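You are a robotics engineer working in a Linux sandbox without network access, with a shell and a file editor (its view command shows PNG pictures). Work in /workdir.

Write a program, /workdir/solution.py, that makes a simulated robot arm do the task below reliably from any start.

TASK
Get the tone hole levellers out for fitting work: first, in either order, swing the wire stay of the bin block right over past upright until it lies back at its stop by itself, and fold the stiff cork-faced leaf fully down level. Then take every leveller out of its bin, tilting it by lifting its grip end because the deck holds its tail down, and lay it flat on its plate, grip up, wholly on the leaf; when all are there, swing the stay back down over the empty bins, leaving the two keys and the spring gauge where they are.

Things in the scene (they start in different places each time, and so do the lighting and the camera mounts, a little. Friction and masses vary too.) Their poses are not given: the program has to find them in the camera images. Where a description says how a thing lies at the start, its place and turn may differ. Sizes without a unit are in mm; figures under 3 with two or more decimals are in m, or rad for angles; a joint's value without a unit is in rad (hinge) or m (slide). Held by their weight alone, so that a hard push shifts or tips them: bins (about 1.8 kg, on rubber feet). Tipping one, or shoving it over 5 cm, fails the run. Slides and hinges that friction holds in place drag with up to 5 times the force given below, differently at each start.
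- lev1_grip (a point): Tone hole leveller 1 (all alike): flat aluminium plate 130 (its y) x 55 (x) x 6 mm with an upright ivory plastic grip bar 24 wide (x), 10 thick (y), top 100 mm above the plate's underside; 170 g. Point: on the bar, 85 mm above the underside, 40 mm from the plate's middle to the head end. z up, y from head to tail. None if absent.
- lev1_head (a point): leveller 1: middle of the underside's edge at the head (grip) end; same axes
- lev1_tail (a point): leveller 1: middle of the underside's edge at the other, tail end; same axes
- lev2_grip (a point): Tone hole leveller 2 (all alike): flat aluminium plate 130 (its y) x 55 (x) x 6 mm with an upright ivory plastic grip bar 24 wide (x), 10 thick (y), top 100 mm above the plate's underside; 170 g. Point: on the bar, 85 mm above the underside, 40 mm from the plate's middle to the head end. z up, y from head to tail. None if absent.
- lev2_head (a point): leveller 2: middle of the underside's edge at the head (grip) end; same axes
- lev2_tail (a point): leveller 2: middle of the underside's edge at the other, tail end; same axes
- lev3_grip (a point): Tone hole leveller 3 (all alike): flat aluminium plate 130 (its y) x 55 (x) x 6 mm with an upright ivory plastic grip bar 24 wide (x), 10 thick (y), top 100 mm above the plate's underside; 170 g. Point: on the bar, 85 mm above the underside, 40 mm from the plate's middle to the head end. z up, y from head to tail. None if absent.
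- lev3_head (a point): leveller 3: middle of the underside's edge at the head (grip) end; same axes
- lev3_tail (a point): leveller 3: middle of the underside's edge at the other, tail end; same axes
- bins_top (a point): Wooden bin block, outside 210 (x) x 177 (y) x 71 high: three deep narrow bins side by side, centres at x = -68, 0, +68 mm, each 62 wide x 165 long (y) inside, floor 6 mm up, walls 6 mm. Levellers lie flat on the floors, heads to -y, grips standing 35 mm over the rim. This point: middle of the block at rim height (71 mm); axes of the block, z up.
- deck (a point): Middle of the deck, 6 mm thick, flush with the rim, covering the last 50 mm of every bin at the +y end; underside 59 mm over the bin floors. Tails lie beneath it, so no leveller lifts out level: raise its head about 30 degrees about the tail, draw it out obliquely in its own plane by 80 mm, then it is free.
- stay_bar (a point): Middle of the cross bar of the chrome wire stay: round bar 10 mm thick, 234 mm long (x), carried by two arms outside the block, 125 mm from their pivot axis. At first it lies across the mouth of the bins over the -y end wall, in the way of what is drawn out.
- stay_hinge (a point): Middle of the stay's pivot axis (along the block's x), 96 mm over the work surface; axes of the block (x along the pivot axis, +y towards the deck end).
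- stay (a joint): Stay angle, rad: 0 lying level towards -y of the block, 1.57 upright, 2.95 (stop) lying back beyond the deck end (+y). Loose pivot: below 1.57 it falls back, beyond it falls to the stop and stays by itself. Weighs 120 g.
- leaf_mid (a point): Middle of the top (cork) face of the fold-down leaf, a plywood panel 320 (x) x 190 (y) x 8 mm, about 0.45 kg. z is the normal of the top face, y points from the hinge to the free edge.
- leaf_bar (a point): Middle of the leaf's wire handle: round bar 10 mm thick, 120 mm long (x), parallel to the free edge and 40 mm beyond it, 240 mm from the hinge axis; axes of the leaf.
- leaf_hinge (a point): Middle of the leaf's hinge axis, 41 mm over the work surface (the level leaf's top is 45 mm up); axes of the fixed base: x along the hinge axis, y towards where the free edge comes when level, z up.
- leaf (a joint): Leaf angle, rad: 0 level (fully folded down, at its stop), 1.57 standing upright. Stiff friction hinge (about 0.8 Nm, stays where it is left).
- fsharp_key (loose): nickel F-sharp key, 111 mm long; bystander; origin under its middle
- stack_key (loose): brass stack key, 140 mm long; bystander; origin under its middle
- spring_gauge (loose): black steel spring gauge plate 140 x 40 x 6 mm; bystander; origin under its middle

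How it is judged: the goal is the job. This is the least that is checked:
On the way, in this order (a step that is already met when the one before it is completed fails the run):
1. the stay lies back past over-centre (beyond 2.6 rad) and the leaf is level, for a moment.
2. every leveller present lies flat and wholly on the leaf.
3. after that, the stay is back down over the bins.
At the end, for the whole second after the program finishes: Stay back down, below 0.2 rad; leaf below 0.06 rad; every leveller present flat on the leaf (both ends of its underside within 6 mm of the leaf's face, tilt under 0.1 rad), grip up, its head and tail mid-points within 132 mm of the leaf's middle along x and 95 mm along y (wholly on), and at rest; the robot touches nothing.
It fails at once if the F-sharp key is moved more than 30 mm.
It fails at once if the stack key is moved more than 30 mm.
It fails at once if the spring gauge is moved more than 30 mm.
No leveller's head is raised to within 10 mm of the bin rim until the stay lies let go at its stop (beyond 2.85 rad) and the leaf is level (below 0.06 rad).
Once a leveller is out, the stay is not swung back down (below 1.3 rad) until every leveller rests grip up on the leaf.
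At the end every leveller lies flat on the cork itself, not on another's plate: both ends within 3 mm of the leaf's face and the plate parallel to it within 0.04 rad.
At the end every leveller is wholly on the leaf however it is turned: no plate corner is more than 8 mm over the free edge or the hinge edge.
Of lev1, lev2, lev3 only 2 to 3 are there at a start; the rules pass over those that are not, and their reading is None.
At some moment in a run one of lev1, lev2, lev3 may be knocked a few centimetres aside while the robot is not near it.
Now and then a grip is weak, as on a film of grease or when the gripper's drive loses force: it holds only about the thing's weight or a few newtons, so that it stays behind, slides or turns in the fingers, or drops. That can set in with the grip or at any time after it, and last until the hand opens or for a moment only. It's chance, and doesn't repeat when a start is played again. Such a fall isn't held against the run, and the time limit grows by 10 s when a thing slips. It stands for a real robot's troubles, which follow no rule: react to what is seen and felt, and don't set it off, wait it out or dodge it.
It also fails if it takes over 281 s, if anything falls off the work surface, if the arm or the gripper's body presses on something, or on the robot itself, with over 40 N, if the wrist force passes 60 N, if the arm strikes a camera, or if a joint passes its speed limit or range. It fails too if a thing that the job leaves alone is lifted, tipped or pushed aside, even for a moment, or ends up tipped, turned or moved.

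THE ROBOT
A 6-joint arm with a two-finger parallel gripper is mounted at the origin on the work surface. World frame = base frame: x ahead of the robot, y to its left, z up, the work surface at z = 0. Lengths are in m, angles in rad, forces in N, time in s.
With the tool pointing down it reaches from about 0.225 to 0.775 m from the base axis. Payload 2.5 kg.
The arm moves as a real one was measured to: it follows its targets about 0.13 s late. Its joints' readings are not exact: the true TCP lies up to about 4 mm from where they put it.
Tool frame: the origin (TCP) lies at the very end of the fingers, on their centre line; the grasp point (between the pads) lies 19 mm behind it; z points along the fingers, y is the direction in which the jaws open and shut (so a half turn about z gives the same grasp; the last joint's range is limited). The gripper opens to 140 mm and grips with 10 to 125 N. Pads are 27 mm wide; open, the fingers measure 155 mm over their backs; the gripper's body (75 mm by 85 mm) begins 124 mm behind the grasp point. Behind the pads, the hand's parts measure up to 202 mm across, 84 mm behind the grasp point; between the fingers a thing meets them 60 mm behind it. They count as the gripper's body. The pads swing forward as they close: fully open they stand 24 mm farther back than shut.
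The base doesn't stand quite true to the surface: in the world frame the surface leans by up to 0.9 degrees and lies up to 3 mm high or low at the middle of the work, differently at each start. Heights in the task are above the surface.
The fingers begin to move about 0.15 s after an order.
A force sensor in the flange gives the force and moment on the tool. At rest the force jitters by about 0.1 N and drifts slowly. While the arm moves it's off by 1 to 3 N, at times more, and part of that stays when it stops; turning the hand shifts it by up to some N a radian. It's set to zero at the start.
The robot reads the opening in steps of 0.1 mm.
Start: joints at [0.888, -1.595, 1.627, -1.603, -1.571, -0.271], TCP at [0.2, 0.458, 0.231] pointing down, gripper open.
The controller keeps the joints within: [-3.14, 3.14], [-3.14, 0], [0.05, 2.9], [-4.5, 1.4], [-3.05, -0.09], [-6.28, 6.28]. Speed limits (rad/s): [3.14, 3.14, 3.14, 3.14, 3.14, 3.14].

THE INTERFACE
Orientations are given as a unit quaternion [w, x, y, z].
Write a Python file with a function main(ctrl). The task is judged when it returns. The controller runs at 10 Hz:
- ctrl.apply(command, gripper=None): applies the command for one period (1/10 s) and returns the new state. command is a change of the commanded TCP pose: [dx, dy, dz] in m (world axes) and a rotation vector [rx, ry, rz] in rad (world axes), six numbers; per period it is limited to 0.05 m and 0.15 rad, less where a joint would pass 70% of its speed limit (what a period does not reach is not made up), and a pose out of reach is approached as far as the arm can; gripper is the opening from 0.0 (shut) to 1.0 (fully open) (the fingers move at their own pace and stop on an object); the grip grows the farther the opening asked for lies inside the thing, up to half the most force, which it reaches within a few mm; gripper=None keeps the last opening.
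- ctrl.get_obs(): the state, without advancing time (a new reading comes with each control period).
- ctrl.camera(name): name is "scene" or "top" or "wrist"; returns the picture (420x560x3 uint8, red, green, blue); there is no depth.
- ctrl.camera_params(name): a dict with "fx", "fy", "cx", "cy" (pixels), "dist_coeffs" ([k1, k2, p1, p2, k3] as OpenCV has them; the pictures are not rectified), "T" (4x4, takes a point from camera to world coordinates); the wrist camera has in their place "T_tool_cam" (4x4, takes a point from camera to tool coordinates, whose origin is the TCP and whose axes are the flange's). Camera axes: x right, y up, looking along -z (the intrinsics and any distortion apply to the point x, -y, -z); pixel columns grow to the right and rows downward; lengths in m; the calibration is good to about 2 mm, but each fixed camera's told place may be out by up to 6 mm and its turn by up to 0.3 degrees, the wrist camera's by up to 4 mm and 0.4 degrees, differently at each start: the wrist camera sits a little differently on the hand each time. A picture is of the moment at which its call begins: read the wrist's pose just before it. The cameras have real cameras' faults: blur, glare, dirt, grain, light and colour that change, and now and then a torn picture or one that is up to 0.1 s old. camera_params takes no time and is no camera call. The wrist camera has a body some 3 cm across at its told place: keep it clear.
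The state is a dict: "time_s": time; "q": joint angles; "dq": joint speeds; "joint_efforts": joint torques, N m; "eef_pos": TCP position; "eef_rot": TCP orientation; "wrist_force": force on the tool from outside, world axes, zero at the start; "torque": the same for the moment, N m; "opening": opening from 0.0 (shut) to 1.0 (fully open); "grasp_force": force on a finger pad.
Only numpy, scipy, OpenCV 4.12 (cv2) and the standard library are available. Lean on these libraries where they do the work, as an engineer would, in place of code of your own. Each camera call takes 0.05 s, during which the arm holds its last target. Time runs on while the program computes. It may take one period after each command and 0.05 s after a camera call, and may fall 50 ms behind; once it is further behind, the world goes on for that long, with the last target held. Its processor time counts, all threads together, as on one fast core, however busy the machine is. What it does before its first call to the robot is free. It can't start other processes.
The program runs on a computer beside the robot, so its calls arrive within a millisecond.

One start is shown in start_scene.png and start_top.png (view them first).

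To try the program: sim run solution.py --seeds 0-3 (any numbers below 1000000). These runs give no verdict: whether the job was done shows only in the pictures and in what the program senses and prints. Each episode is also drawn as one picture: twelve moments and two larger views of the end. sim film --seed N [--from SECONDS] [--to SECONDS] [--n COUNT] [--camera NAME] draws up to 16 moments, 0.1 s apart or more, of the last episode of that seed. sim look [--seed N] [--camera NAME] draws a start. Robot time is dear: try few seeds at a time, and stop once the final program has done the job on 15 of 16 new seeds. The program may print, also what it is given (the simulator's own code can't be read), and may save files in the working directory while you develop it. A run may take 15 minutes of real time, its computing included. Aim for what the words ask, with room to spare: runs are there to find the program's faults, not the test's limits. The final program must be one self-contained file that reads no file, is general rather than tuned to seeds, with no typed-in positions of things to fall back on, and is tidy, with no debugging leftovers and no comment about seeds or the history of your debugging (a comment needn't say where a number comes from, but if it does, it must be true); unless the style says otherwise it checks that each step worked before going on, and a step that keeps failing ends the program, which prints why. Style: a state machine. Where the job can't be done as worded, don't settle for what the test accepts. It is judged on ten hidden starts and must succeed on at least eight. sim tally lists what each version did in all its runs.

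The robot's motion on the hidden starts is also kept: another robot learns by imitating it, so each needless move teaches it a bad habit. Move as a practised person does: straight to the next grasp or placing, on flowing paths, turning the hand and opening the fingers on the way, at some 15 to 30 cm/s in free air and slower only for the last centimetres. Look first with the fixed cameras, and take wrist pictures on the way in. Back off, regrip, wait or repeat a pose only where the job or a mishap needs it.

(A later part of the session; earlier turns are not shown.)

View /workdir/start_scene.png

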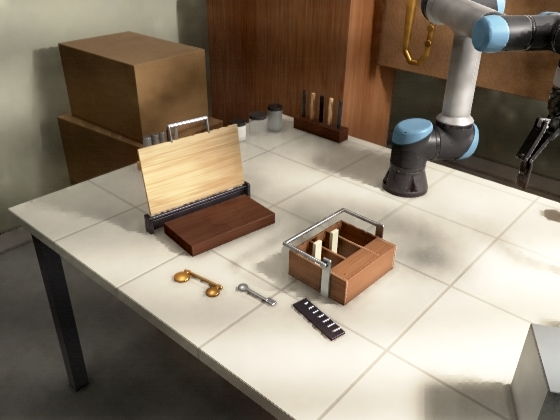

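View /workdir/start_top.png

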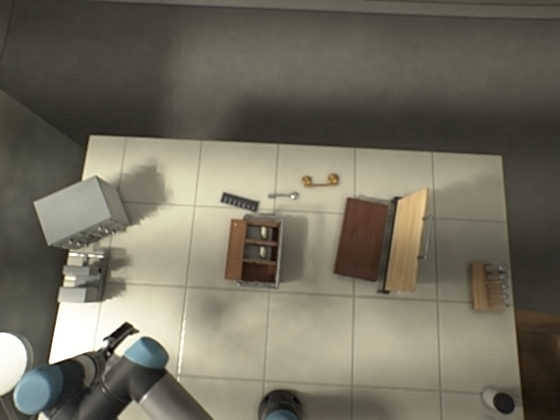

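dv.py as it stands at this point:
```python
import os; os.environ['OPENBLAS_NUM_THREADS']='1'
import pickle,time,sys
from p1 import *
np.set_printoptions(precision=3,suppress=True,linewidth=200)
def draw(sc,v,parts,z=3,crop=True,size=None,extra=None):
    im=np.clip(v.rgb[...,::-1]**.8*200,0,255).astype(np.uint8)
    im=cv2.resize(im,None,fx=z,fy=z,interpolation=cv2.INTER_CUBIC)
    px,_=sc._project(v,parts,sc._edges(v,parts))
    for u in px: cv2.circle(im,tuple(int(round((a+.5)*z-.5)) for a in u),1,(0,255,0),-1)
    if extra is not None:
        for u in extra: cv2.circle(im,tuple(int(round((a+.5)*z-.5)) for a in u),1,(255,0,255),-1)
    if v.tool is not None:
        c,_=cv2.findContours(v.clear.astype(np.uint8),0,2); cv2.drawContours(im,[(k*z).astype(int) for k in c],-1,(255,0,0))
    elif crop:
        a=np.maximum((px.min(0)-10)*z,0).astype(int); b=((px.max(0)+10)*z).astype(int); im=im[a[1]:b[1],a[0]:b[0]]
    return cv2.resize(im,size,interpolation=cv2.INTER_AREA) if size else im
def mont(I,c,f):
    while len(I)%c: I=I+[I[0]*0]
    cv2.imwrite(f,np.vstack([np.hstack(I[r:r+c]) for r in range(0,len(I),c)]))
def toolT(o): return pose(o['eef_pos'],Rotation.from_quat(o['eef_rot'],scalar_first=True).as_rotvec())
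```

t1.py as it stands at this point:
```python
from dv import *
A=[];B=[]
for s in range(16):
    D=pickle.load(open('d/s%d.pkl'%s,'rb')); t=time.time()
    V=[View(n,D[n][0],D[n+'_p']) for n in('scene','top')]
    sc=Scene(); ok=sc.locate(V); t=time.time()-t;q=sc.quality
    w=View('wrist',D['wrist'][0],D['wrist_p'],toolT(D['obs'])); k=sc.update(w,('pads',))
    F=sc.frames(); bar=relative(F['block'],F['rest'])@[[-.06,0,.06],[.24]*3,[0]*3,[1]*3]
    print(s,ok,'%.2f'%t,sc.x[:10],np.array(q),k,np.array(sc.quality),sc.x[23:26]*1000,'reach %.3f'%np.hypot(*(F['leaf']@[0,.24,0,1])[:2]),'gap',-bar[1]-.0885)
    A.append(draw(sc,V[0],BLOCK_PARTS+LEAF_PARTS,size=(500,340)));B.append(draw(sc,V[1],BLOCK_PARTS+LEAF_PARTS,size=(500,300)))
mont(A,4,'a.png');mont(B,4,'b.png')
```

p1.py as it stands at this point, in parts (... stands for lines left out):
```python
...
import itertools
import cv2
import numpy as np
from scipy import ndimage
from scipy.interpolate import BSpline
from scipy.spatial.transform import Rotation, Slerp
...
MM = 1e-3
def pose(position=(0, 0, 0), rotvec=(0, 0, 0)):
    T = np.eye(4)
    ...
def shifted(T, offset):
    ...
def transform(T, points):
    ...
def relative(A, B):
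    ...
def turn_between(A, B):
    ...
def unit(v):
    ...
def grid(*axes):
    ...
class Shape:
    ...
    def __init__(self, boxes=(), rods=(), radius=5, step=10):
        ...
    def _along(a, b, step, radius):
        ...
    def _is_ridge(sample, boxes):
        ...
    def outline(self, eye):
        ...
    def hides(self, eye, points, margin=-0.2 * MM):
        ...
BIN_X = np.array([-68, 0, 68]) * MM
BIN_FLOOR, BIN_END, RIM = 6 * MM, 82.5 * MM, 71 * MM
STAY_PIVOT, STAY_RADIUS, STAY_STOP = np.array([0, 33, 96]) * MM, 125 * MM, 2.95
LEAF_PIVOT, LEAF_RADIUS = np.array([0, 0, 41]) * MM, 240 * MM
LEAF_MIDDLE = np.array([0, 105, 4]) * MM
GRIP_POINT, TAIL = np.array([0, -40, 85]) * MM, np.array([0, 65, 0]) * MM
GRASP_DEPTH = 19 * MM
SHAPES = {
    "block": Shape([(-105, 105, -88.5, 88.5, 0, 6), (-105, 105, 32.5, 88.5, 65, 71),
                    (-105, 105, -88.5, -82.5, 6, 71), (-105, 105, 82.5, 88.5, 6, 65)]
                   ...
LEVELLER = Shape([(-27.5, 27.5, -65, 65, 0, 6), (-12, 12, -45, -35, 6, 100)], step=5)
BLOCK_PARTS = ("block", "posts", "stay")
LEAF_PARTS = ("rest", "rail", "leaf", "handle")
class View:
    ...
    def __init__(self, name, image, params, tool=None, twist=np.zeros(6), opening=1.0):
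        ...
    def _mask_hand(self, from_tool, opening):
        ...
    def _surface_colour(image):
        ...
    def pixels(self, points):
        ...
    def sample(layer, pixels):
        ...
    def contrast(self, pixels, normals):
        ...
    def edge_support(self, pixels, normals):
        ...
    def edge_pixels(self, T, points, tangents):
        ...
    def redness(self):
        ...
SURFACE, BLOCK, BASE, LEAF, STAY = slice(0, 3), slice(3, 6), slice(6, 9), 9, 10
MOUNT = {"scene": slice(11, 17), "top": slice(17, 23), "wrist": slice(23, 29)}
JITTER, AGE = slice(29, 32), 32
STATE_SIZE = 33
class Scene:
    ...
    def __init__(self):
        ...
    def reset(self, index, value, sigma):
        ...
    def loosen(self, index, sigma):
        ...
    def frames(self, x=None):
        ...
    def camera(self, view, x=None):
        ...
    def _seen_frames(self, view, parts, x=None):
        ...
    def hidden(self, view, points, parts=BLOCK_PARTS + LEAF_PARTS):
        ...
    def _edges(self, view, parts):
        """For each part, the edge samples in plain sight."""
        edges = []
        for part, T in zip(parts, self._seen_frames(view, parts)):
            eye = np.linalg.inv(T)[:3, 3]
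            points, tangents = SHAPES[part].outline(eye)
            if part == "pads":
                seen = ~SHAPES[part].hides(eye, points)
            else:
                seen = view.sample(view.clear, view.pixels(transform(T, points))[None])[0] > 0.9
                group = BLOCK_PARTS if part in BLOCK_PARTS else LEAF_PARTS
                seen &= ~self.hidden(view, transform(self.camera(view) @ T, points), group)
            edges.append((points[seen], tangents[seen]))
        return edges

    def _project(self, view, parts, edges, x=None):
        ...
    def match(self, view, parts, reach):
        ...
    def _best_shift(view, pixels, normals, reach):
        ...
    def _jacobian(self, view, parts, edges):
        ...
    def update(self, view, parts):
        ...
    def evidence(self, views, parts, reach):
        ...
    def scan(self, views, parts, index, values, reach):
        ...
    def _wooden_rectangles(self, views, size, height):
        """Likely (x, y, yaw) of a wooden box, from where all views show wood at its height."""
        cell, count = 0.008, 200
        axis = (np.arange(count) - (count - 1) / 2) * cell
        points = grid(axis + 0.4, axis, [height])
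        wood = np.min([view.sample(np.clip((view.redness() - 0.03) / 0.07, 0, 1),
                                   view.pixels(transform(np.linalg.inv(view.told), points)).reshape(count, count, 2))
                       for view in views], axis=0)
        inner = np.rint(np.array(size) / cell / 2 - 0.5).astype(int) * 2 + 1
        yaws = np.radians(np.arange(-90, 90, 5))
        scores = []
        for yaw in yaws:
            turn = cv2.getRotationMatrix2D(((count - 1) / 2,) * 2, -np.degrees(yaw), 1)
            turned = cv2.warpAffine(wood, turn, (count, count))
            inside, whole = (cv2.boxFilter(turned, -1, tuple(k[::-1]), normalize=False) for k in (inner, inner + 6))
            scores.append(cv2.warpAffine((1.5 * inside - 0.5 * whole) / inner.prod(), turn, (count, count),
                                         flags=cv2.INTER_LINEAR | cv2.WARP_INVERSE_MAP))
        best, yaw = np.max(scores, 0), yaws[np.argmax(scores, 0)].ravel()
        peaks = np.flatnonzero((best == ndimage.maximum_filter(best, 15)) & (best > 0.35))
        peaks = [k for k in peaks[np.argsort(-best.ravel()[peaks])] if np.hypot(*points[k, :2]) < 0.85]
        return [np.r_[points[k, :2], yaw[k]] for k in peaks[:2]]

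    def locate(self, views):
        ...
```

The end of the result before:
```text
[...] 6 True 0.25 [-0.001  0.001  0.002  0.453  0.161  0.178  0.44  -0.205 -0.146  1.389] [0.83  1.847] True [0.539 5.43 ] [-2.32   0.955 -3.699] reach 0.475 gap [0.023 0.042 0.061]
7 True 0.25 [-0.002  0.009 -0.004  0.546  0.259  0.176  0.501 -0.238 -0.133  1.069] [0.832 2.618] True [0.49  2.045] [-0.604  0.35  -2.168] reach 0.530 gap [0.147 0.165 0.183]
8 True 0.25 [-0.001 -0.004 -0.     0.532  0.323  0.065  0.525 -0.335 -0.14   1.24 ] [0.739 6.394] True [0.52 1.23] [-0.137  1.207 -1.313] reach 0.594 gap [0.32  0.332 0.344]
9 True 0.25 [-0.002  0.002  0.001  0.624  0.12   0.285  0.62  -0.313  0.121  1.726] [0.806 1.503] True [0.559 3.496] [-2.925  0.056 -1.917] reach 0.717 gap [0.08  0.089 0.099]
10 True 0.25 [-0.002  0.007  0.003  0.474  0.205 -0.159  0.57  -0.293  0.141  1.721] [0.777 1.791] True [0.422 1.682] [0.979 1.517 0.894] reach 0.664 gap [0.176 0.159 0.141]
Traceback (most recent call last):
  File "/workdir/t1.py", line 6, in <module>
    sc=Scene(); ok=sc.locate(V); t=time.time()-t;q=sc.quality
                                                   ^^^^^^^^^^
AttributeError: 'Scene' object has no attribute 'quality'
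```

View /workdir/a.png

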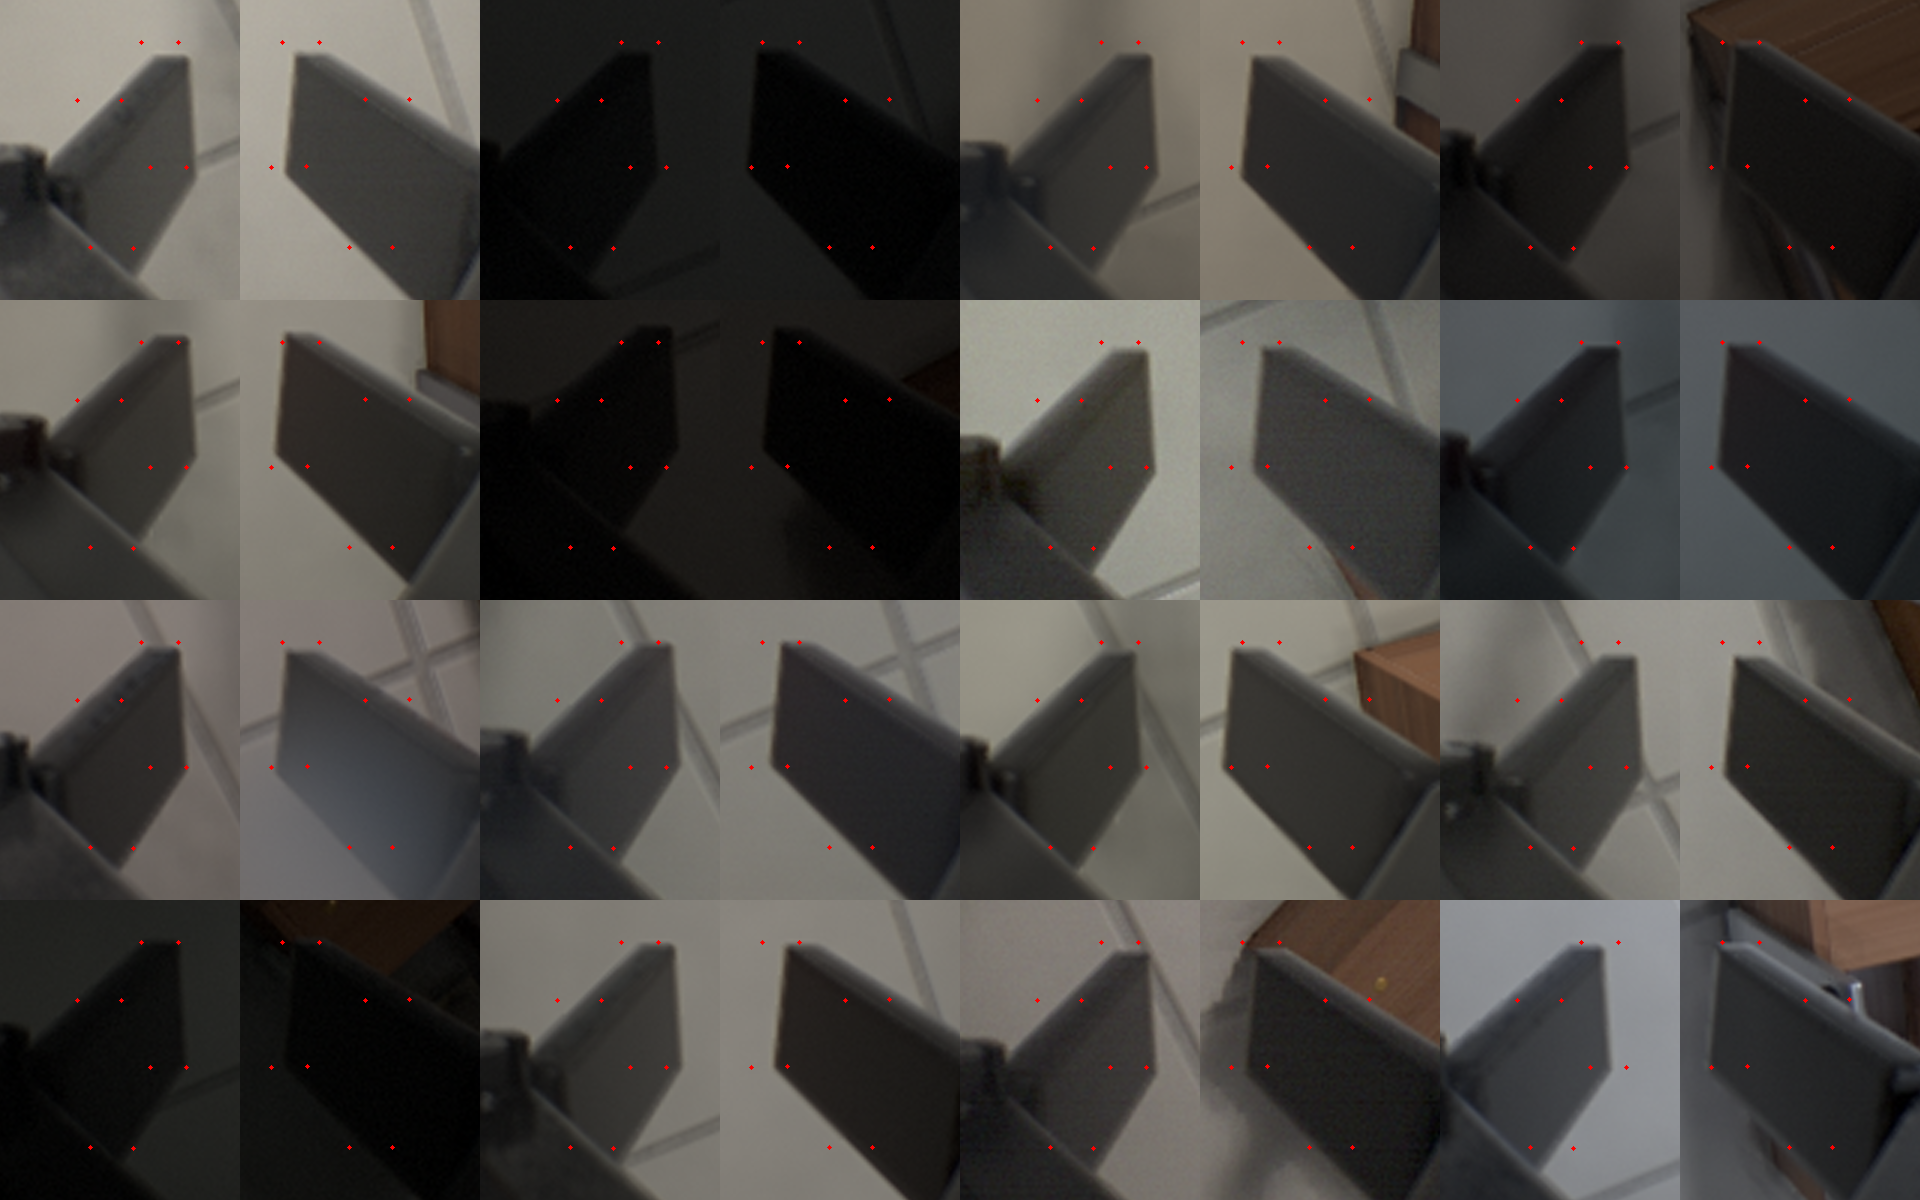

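```bash
cd /workdir; cat > t2.py <<'E'
from dv import *
I=[]
for s in (11,0,2,9,6,5):
    D=pickle.load(open('d/s%d.pkl'%s,'rb'))
    for n in('scene','top'):
        v=View(n,D[n][0],D[n+'_p']); I.append(cv2.resize(cv2.applyColorMap(np.clip(v.redness()*1000+50,0,255).astype(np.uint8),cv2.COLORMAP_TURBO),(448,336)))
mont(I,4,'a.png')
E
python3 t2.py
```

View /workdir/a.png

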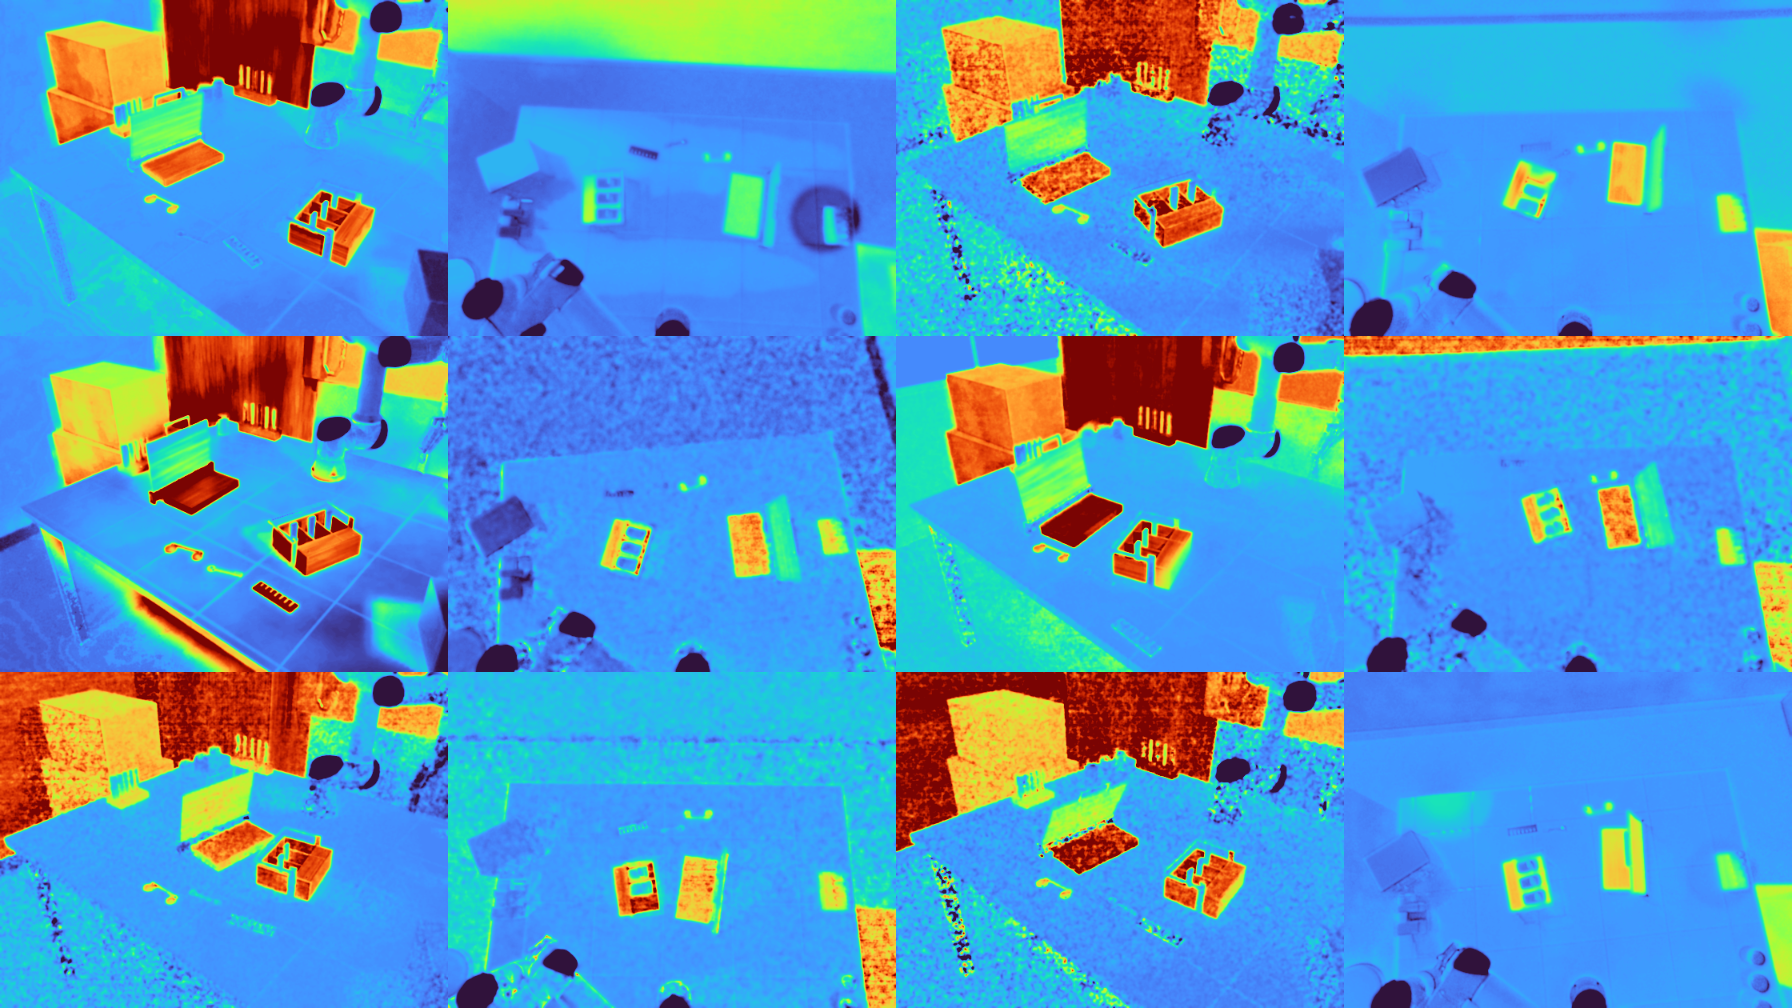

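```bash
cd /workdir; python3 - <<'E'
s=open('p1.py').read()
a=s.index("        wood = np.min([view.sample"); b=s.index("        inner = np.rint")
s=s[:a]+'''        maps = []
        for view in views:
            pixels = view.pixels(transform(np.linalg.inv(view.told), points)).reshape(count, count, 2)
            red = view.sample(cv2.blur(view.redness(), (3, 3)), pixels)
            maps.append(ndimage.grey_closing(np.clip((red - 0.02) / 0.08, 0, 1), 9))
        wood = 0.5 * (np.min(maps, 0) + np.mean(maps, 0))
'''+s[b:]
s=s.replace("(best > 0.35)","(best > 0.15)").replace("peaks[:2]]","peaks[:3]]")
s=s.replace('''                seen = ~SHAPES[part].hides(eye, points)
''','''                across = unit(np.cross(tangents, points - eye)) * MM
                sides = [SHAPES[part].hides(eye, 2 * (points + k * across) - eye) for k in (-1, 1)]
                seen = (sides[0] != sides[1]) & (points[:, 2] > points[:, 2].min())
''')
open('p1.py','w').write(s)
E
python3 t1.py; cat > t3.py <<'E'
from dv import *
D=pickle.load(open('d/v1.pkl','rb'))
V=[View(n,D[n][0],D[n+'_p']) for n in('scene','top')]
sc=Scene(); sc.locate(V); print(sc.x[:10])
W=[View('wrist',i,D['wrist_p'],toolT(o),opening=o['opening']) for o,i in D['w']]
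sc.update(W[0],('pads',))
P=BLOCK_PARTS+LEAF_PARTS
for w in W[1:]:
    t=time.time();k=sc.update(w,P); print(k,'%.3f'%(time.time()-t),np.array(sc.quality),sc.x[:10]*1000,sc.x[23:32]*1000)
I=[]
for w in [W[k] for k in(1,2,4,5)]: sc.update(w,P); I.append(draw(sc,w,P,z=2,size=(1000,750)))
mont(I,2,'b.png')
E
python3 t3.py
```

View /workdir/a.png

View /workdir/b.png

```text
0 True 0.48 [-0.     0.011 -0.002  0.568  0.178 -0.373  0.62  -0.356 -0.153  1.492] [0.8   2.192] True [0.827 3.411] [-2.035  2.279 -1.336] reach 0.709 gap [0.168 0.155 0.142]
1 True 0.45 [-0.002  0.003  0.004  0.558  0.207  0.368  0.533 -0.291 -0.083  1.733] [0.821 0.53 ] True [0.731 2.276] [ 1.181  1.664 -1.795] reach 0.625 gap [0.125 0.151 0.178]
2 True 0.41 [-0.002  0.011 -0.003  0.491  0.225 -0.361  0.453 -0.411  0.01   1.592] [0.72  0.334] True [0.788 2.929] [-1.977  2.483  0.064] reach 0.616 gap [0.318 0.296 0.274]
3 True 0.42 [-0.002  0.001 -0.01   0.432  0.26   0.028  0.617 -0.223  0.193  1.256] [0.802 1.699] True [0.731 4.707] [-1.002  1.357 -3.261] reach 0.619 gap [0.173 0.163 0.153]
4 True 0.44 [-0.001  0.003  0.002  0.48   0.223 -0.252  0.474 -0.349  0.181  1.135] [0.571 1.178] True [0.788 1.458] [-1.271 -0.924  1.64 ] reach 0.520 gap [0.275 0.249 0.224]
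5 True 0.44 [-0.001  0.01  -0.001  0.485  0.206  0.126  0.545 -0.313 -0.083  1.085] [0.806 1.316] True [0.808 3.181] [-2.193 -2.452 -0.655] reach 0.590 gap [0.187 0.199 0.212]
6 True 0.42 [-0.001  0.001  0.002  0.453  0.161  0.178  0.44  -0.205 -0.146  1.39 ] [0.833 1.824] True [0.923 5.774] [-2.266  0.911 -3.849] reach 0.475 gap [0.022 0.042 0.061]
7 True 0.45 [-0.002  0.009 -0.004  0.545  0.259  0.176  0.5   -0.239 -0.133  1.069] [0.818 2.594] True [0.75  1.429] [-0.363  0.724 -2.116] reach 0.530 gap [0.147 0.165 0.183]
8 True 0.44 [-0.001 -0.001 -0.     0.53   0.32   0.066  0.523 -0.34  -0.137  1.258] [0.712 1.496] True [0.962 1.438] [-0.157  1.361 -1.399] reach 0.596 gap [0.323 0.335 0.347]
9 True 0.40 [-0.002  0.002  0.001  0.624  0.12   0.285  0.62  -0.313  0.121  1.726] [0.806 1.503] True [0.923 3.332] [-2.841  0.201 -1.956] reach 0.717 gap [0.08  0.089 0.099]
10 True 0.41 [-0.002  0.006  0.003  0.474  0.205 -0.159  0.57  -0.293  0.141  1.721] [0.767 1.787] True [0.885 2.055] [1.063 1.864 1.008] reach 0.664 gap [0.176 0.159 0.141]
11 True 0.42 [-0.002 -0.002 -0.005  0.504  0.328  0.111  0.502 -0.404 -0.112  1.393] [0.705 0.686] True [0.865 3.979] [-2.665  2.435  0.608] reach 0.621 gap [0.392 0.405 0.418]
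12 True 0.44 [-0.001 -0.005 -0.007  0.447  0.333  0.363  0.615 -0.277  0.178  1.653] [0.825 0.261] True [0.692 5.037] [-0.895 -0.085 -4.372] reach 0.683 gap [0.294 0.305 0.316]
13 True 0.43 [-0.001  0.003 -0.001  0.548  0.167 -0.152  0.629 -0.239  0.195  1.555] [0.838 0.249] True [0.923 5.08 ] [-3.266  0.42  -2.717] reach 0.671 gap [0.095 0.075 0.055]
14 True 0.42 [-0.001 -0.001 -0.006  0.469  0.302  0.468  0.525 -0.256  0.16   1.328] [0.907 0.611] True [0.962 3.015] [-2.062  1.541 -1.787] reach 0.552 gap [0.188 0.206 0.224]
15 True 0.41 [-0.002  0.01  -0.004  0.442  0.283 -0.184  0.442 -0.23  -0.01   1.576] [0.866 0.903] True [0.808 6.573] [ 2.098  0.991 -3.931] reach 0.499 gap [0.19  0.18  0.169]
[-0.002  0.003  0.004  0.558  0.207  0.368  0.533 -0.291 -0.083  1.733]
True 0.018 [0.806 2.784] [  -0.735    3.394    5.585  560.29   205.283  372.111  534.862 -293.866  -81.489 1731.38 ] [ 1.331  1.68  -1.827  0.923 -0.442 -2.348 -0.099  0.091 -0.219]
True 0.014 [0.898 4.658] [   0.034    4.19     5.785  560.976  205.227  371.764  535.777 -294.935  -82.241 1729.629] [ 1.148  1.647 -1.918  1.13  -1.357 -2.541 -0.704  0.025 -0.814]
True 0.016 [0.872 2.531] [   0.284    4.385    6.339  561.343  205.424  372.025  536.255 -294.567  -82.836 1729.46 ] [ 1.119  1.582 -1.865  1.397 -1.405 -2.212 -0.744 -0.361 -0.07 ]
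True 0.017 [0.789 0.906] [   0.289    4.805    6.624  561.464  205.474  371.905  536.755 -294.594  -81.7   1726.779] [ 1.183  1.47  -1.841  1.983 -1.171 -2.418 -0.114 -0.105  0.097]
True 0.013 [0.674 1.257] [   0.644    3.946    8.018  561.314  205.263  371.54   536.366 -294.633  -81.424 1726.766] [ 1.168  1.571 -1.84   1.49  -1.314 -2.939  0.174  0.142 -0.407]
True 0.014 [0.7   2.497] [   0.655    3.789    7.893  561.349  205.402  371.623  536.463 -294.317  -81.009 1726.266] [ 1.206  1.562 -1.805  1.507 -1.135 -2.797 -0.251 -0.914  0.513]
True 0.016 [0.655 0.594] [   0.724    3.723    7.768  561.382  205.394  371.646  536.493 -294.29   -80.861 1725.131] [ 1.249  1.539 -1.801  1.623 -0.932 -2.74  -0.048 -0.065  0.171]
```

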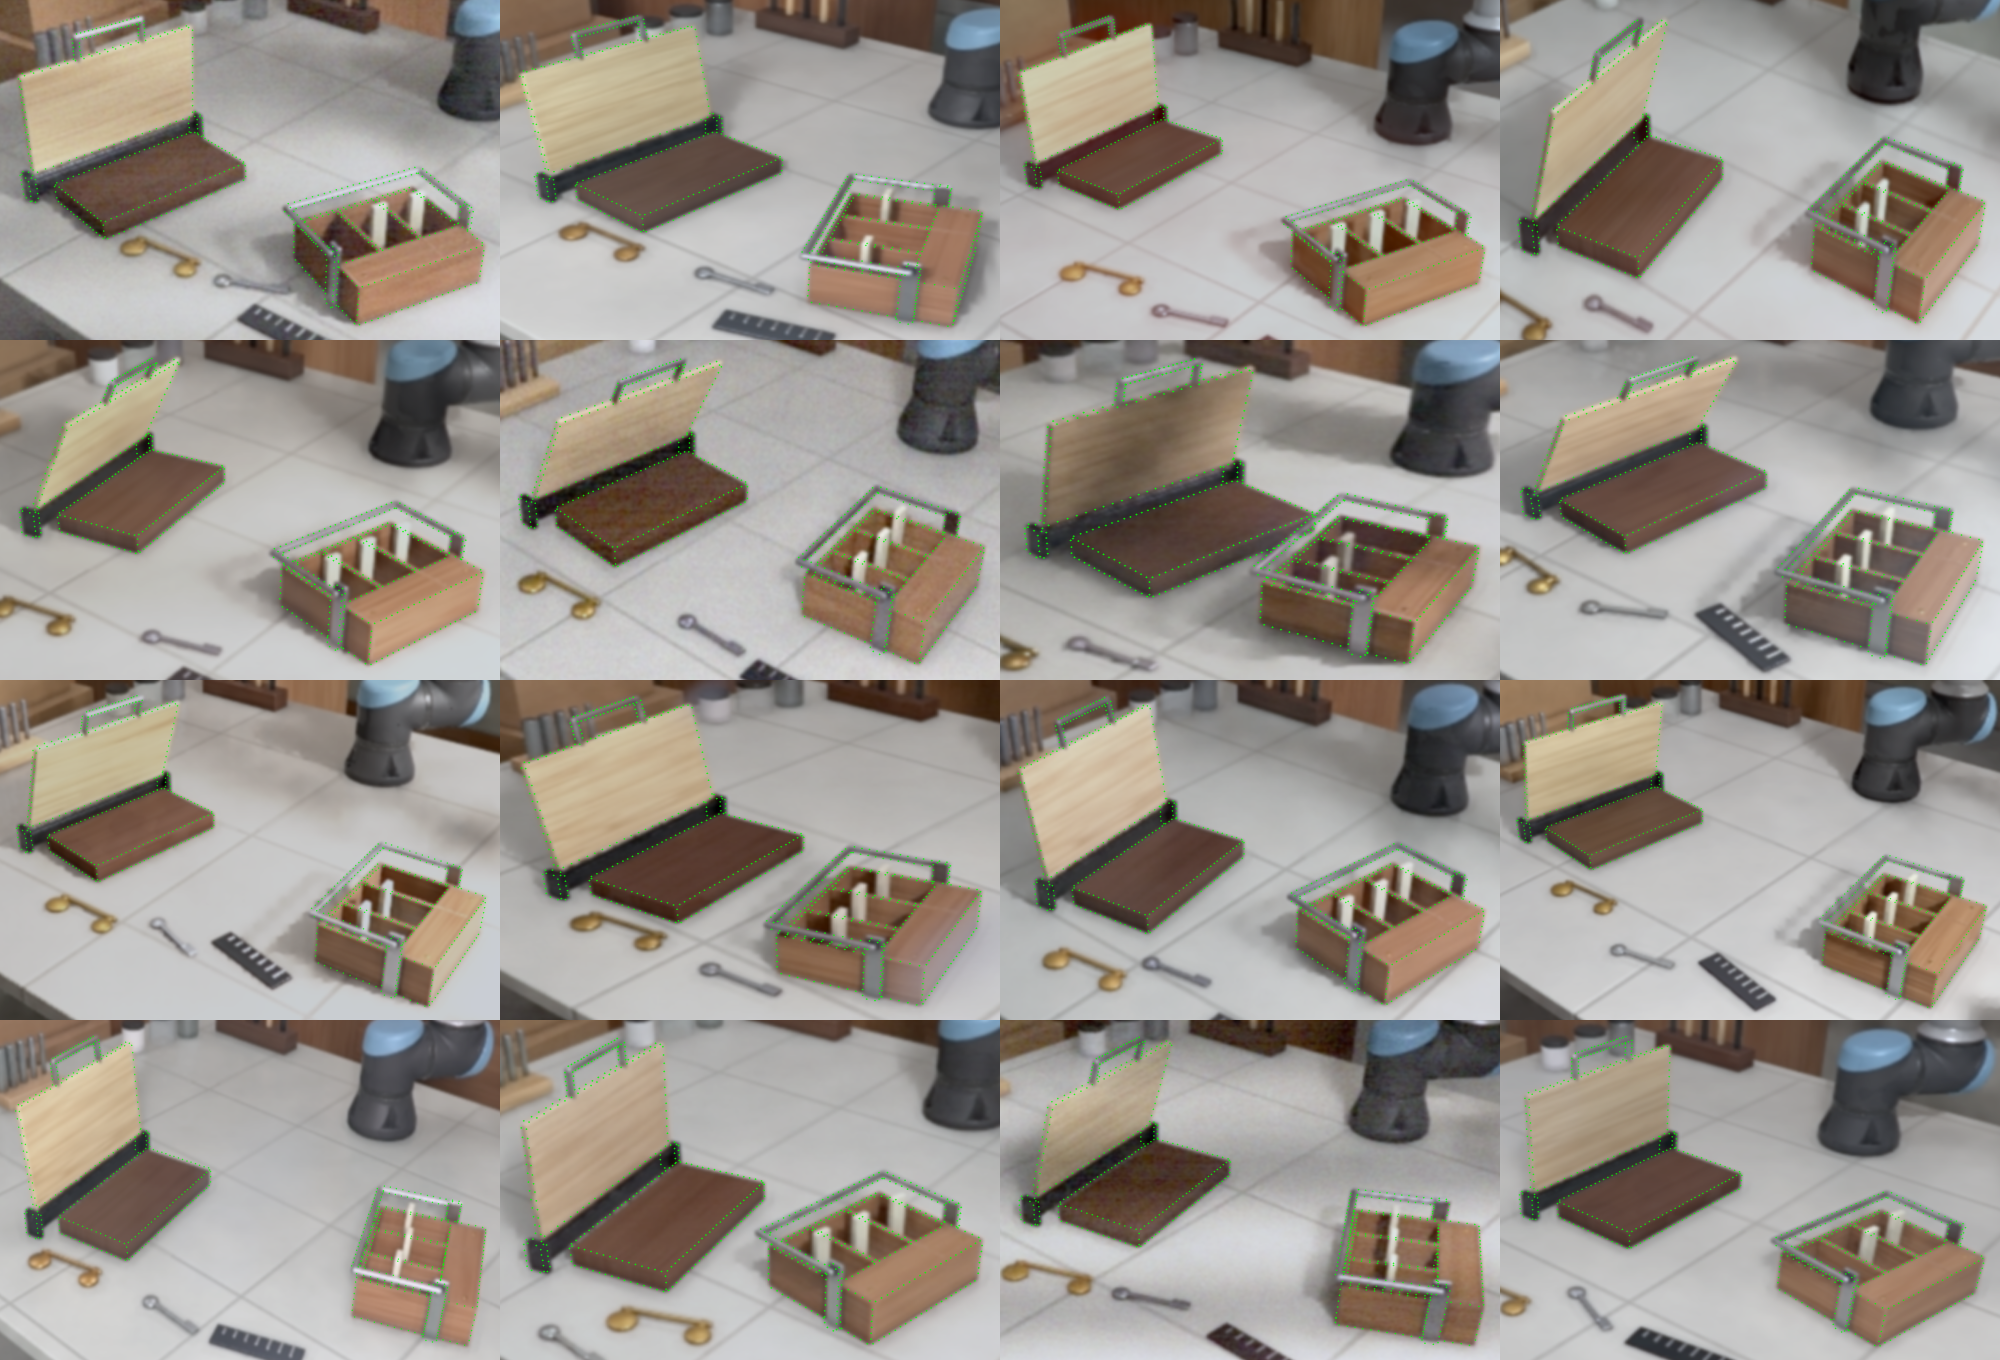

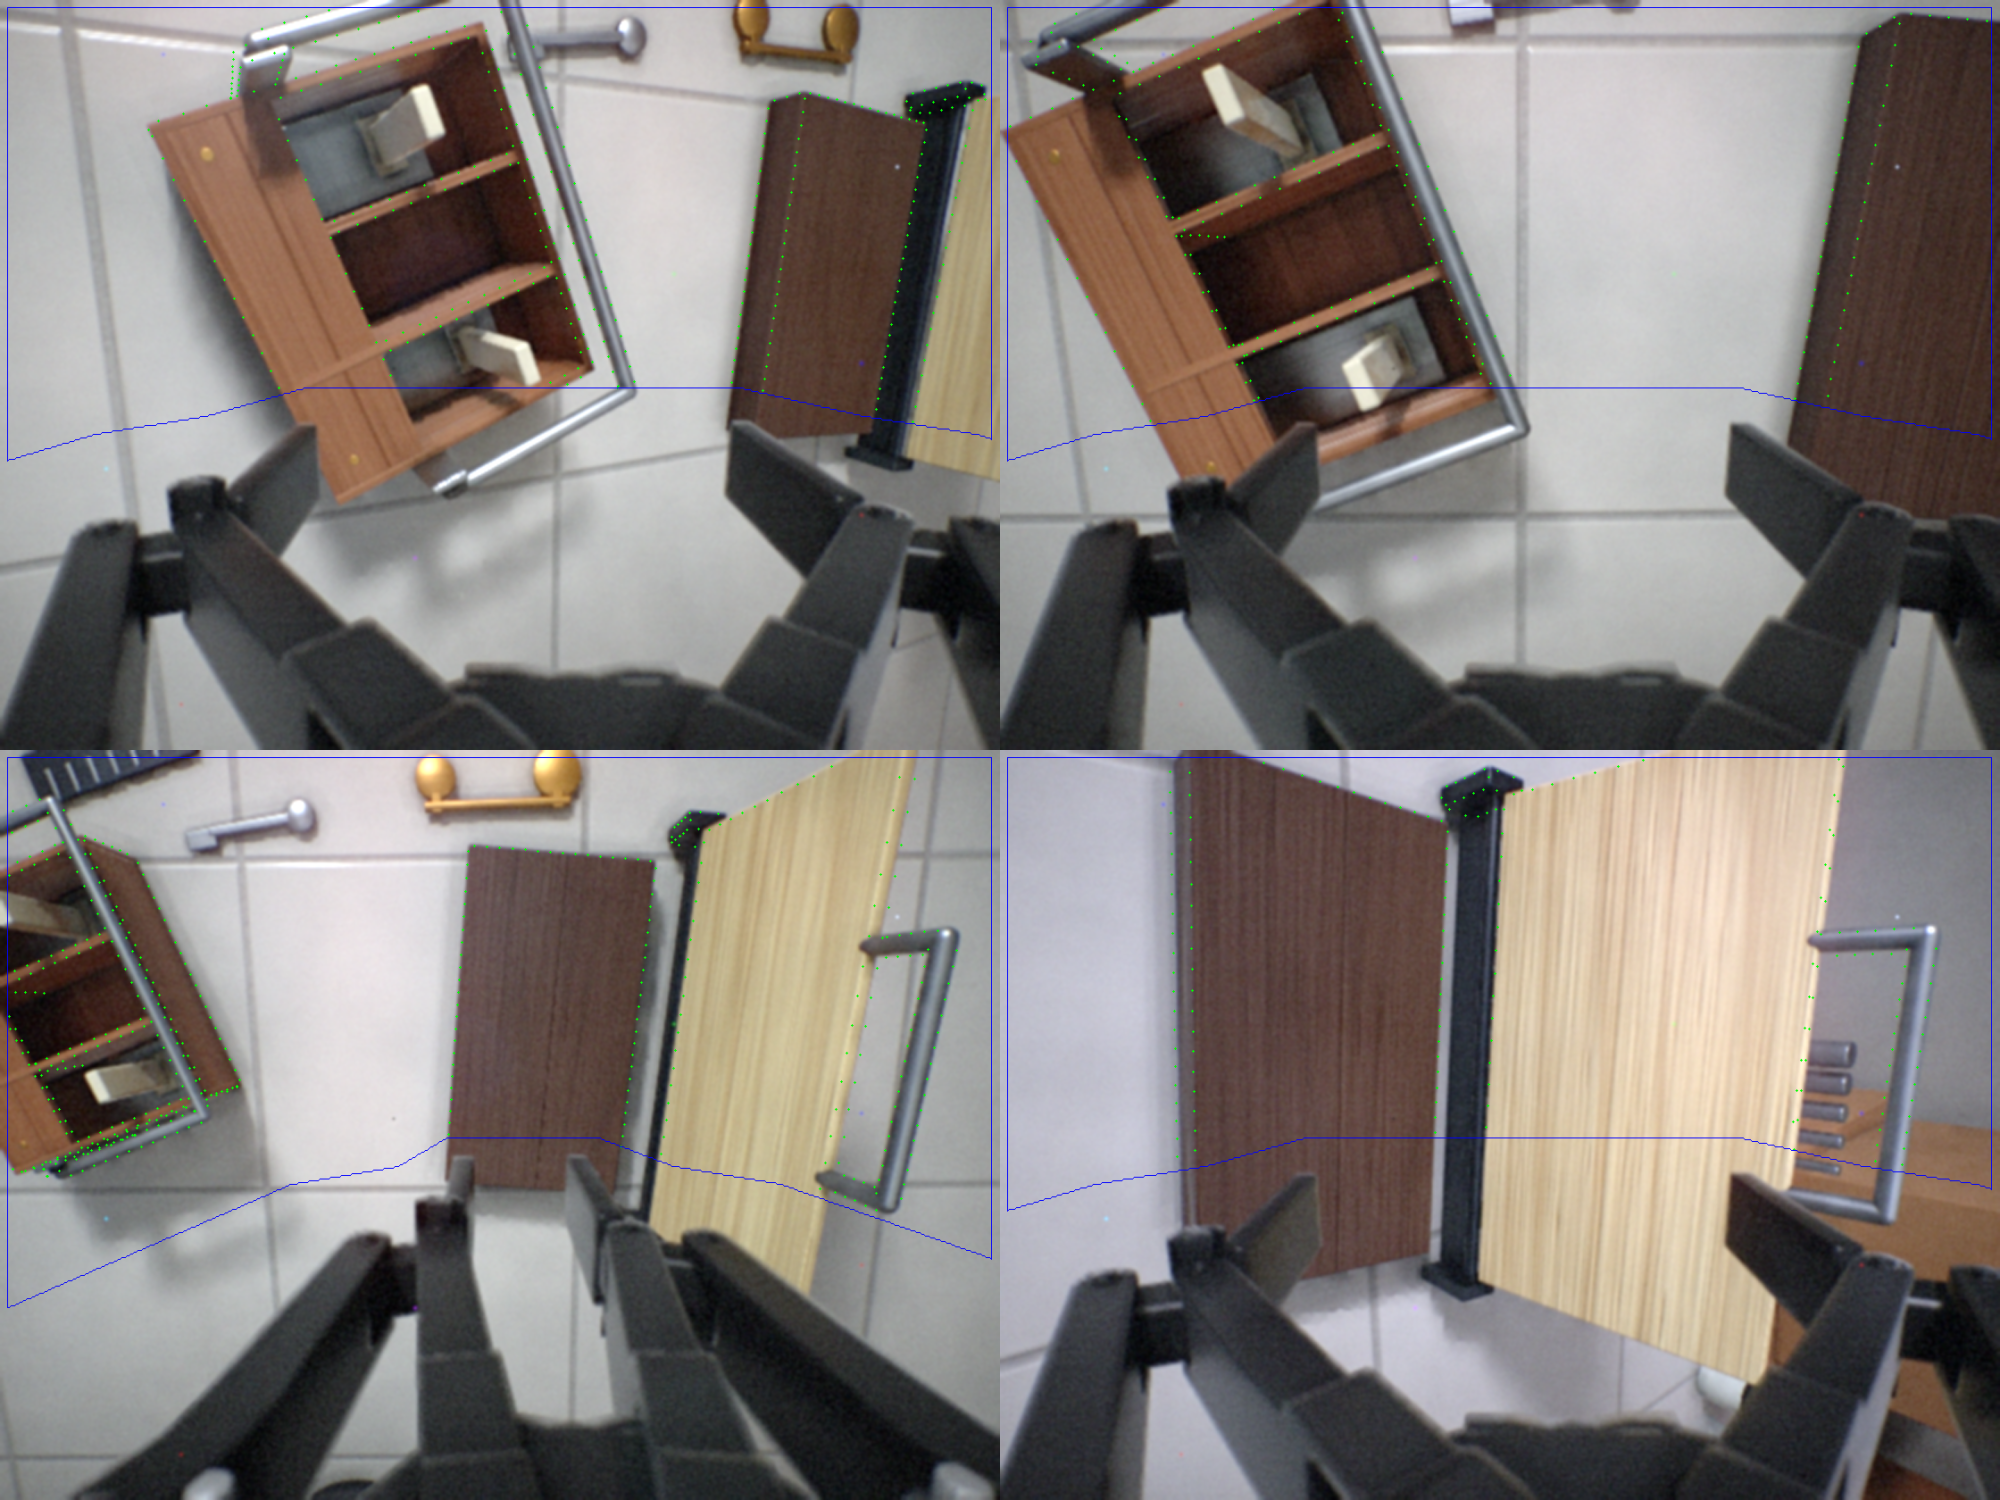

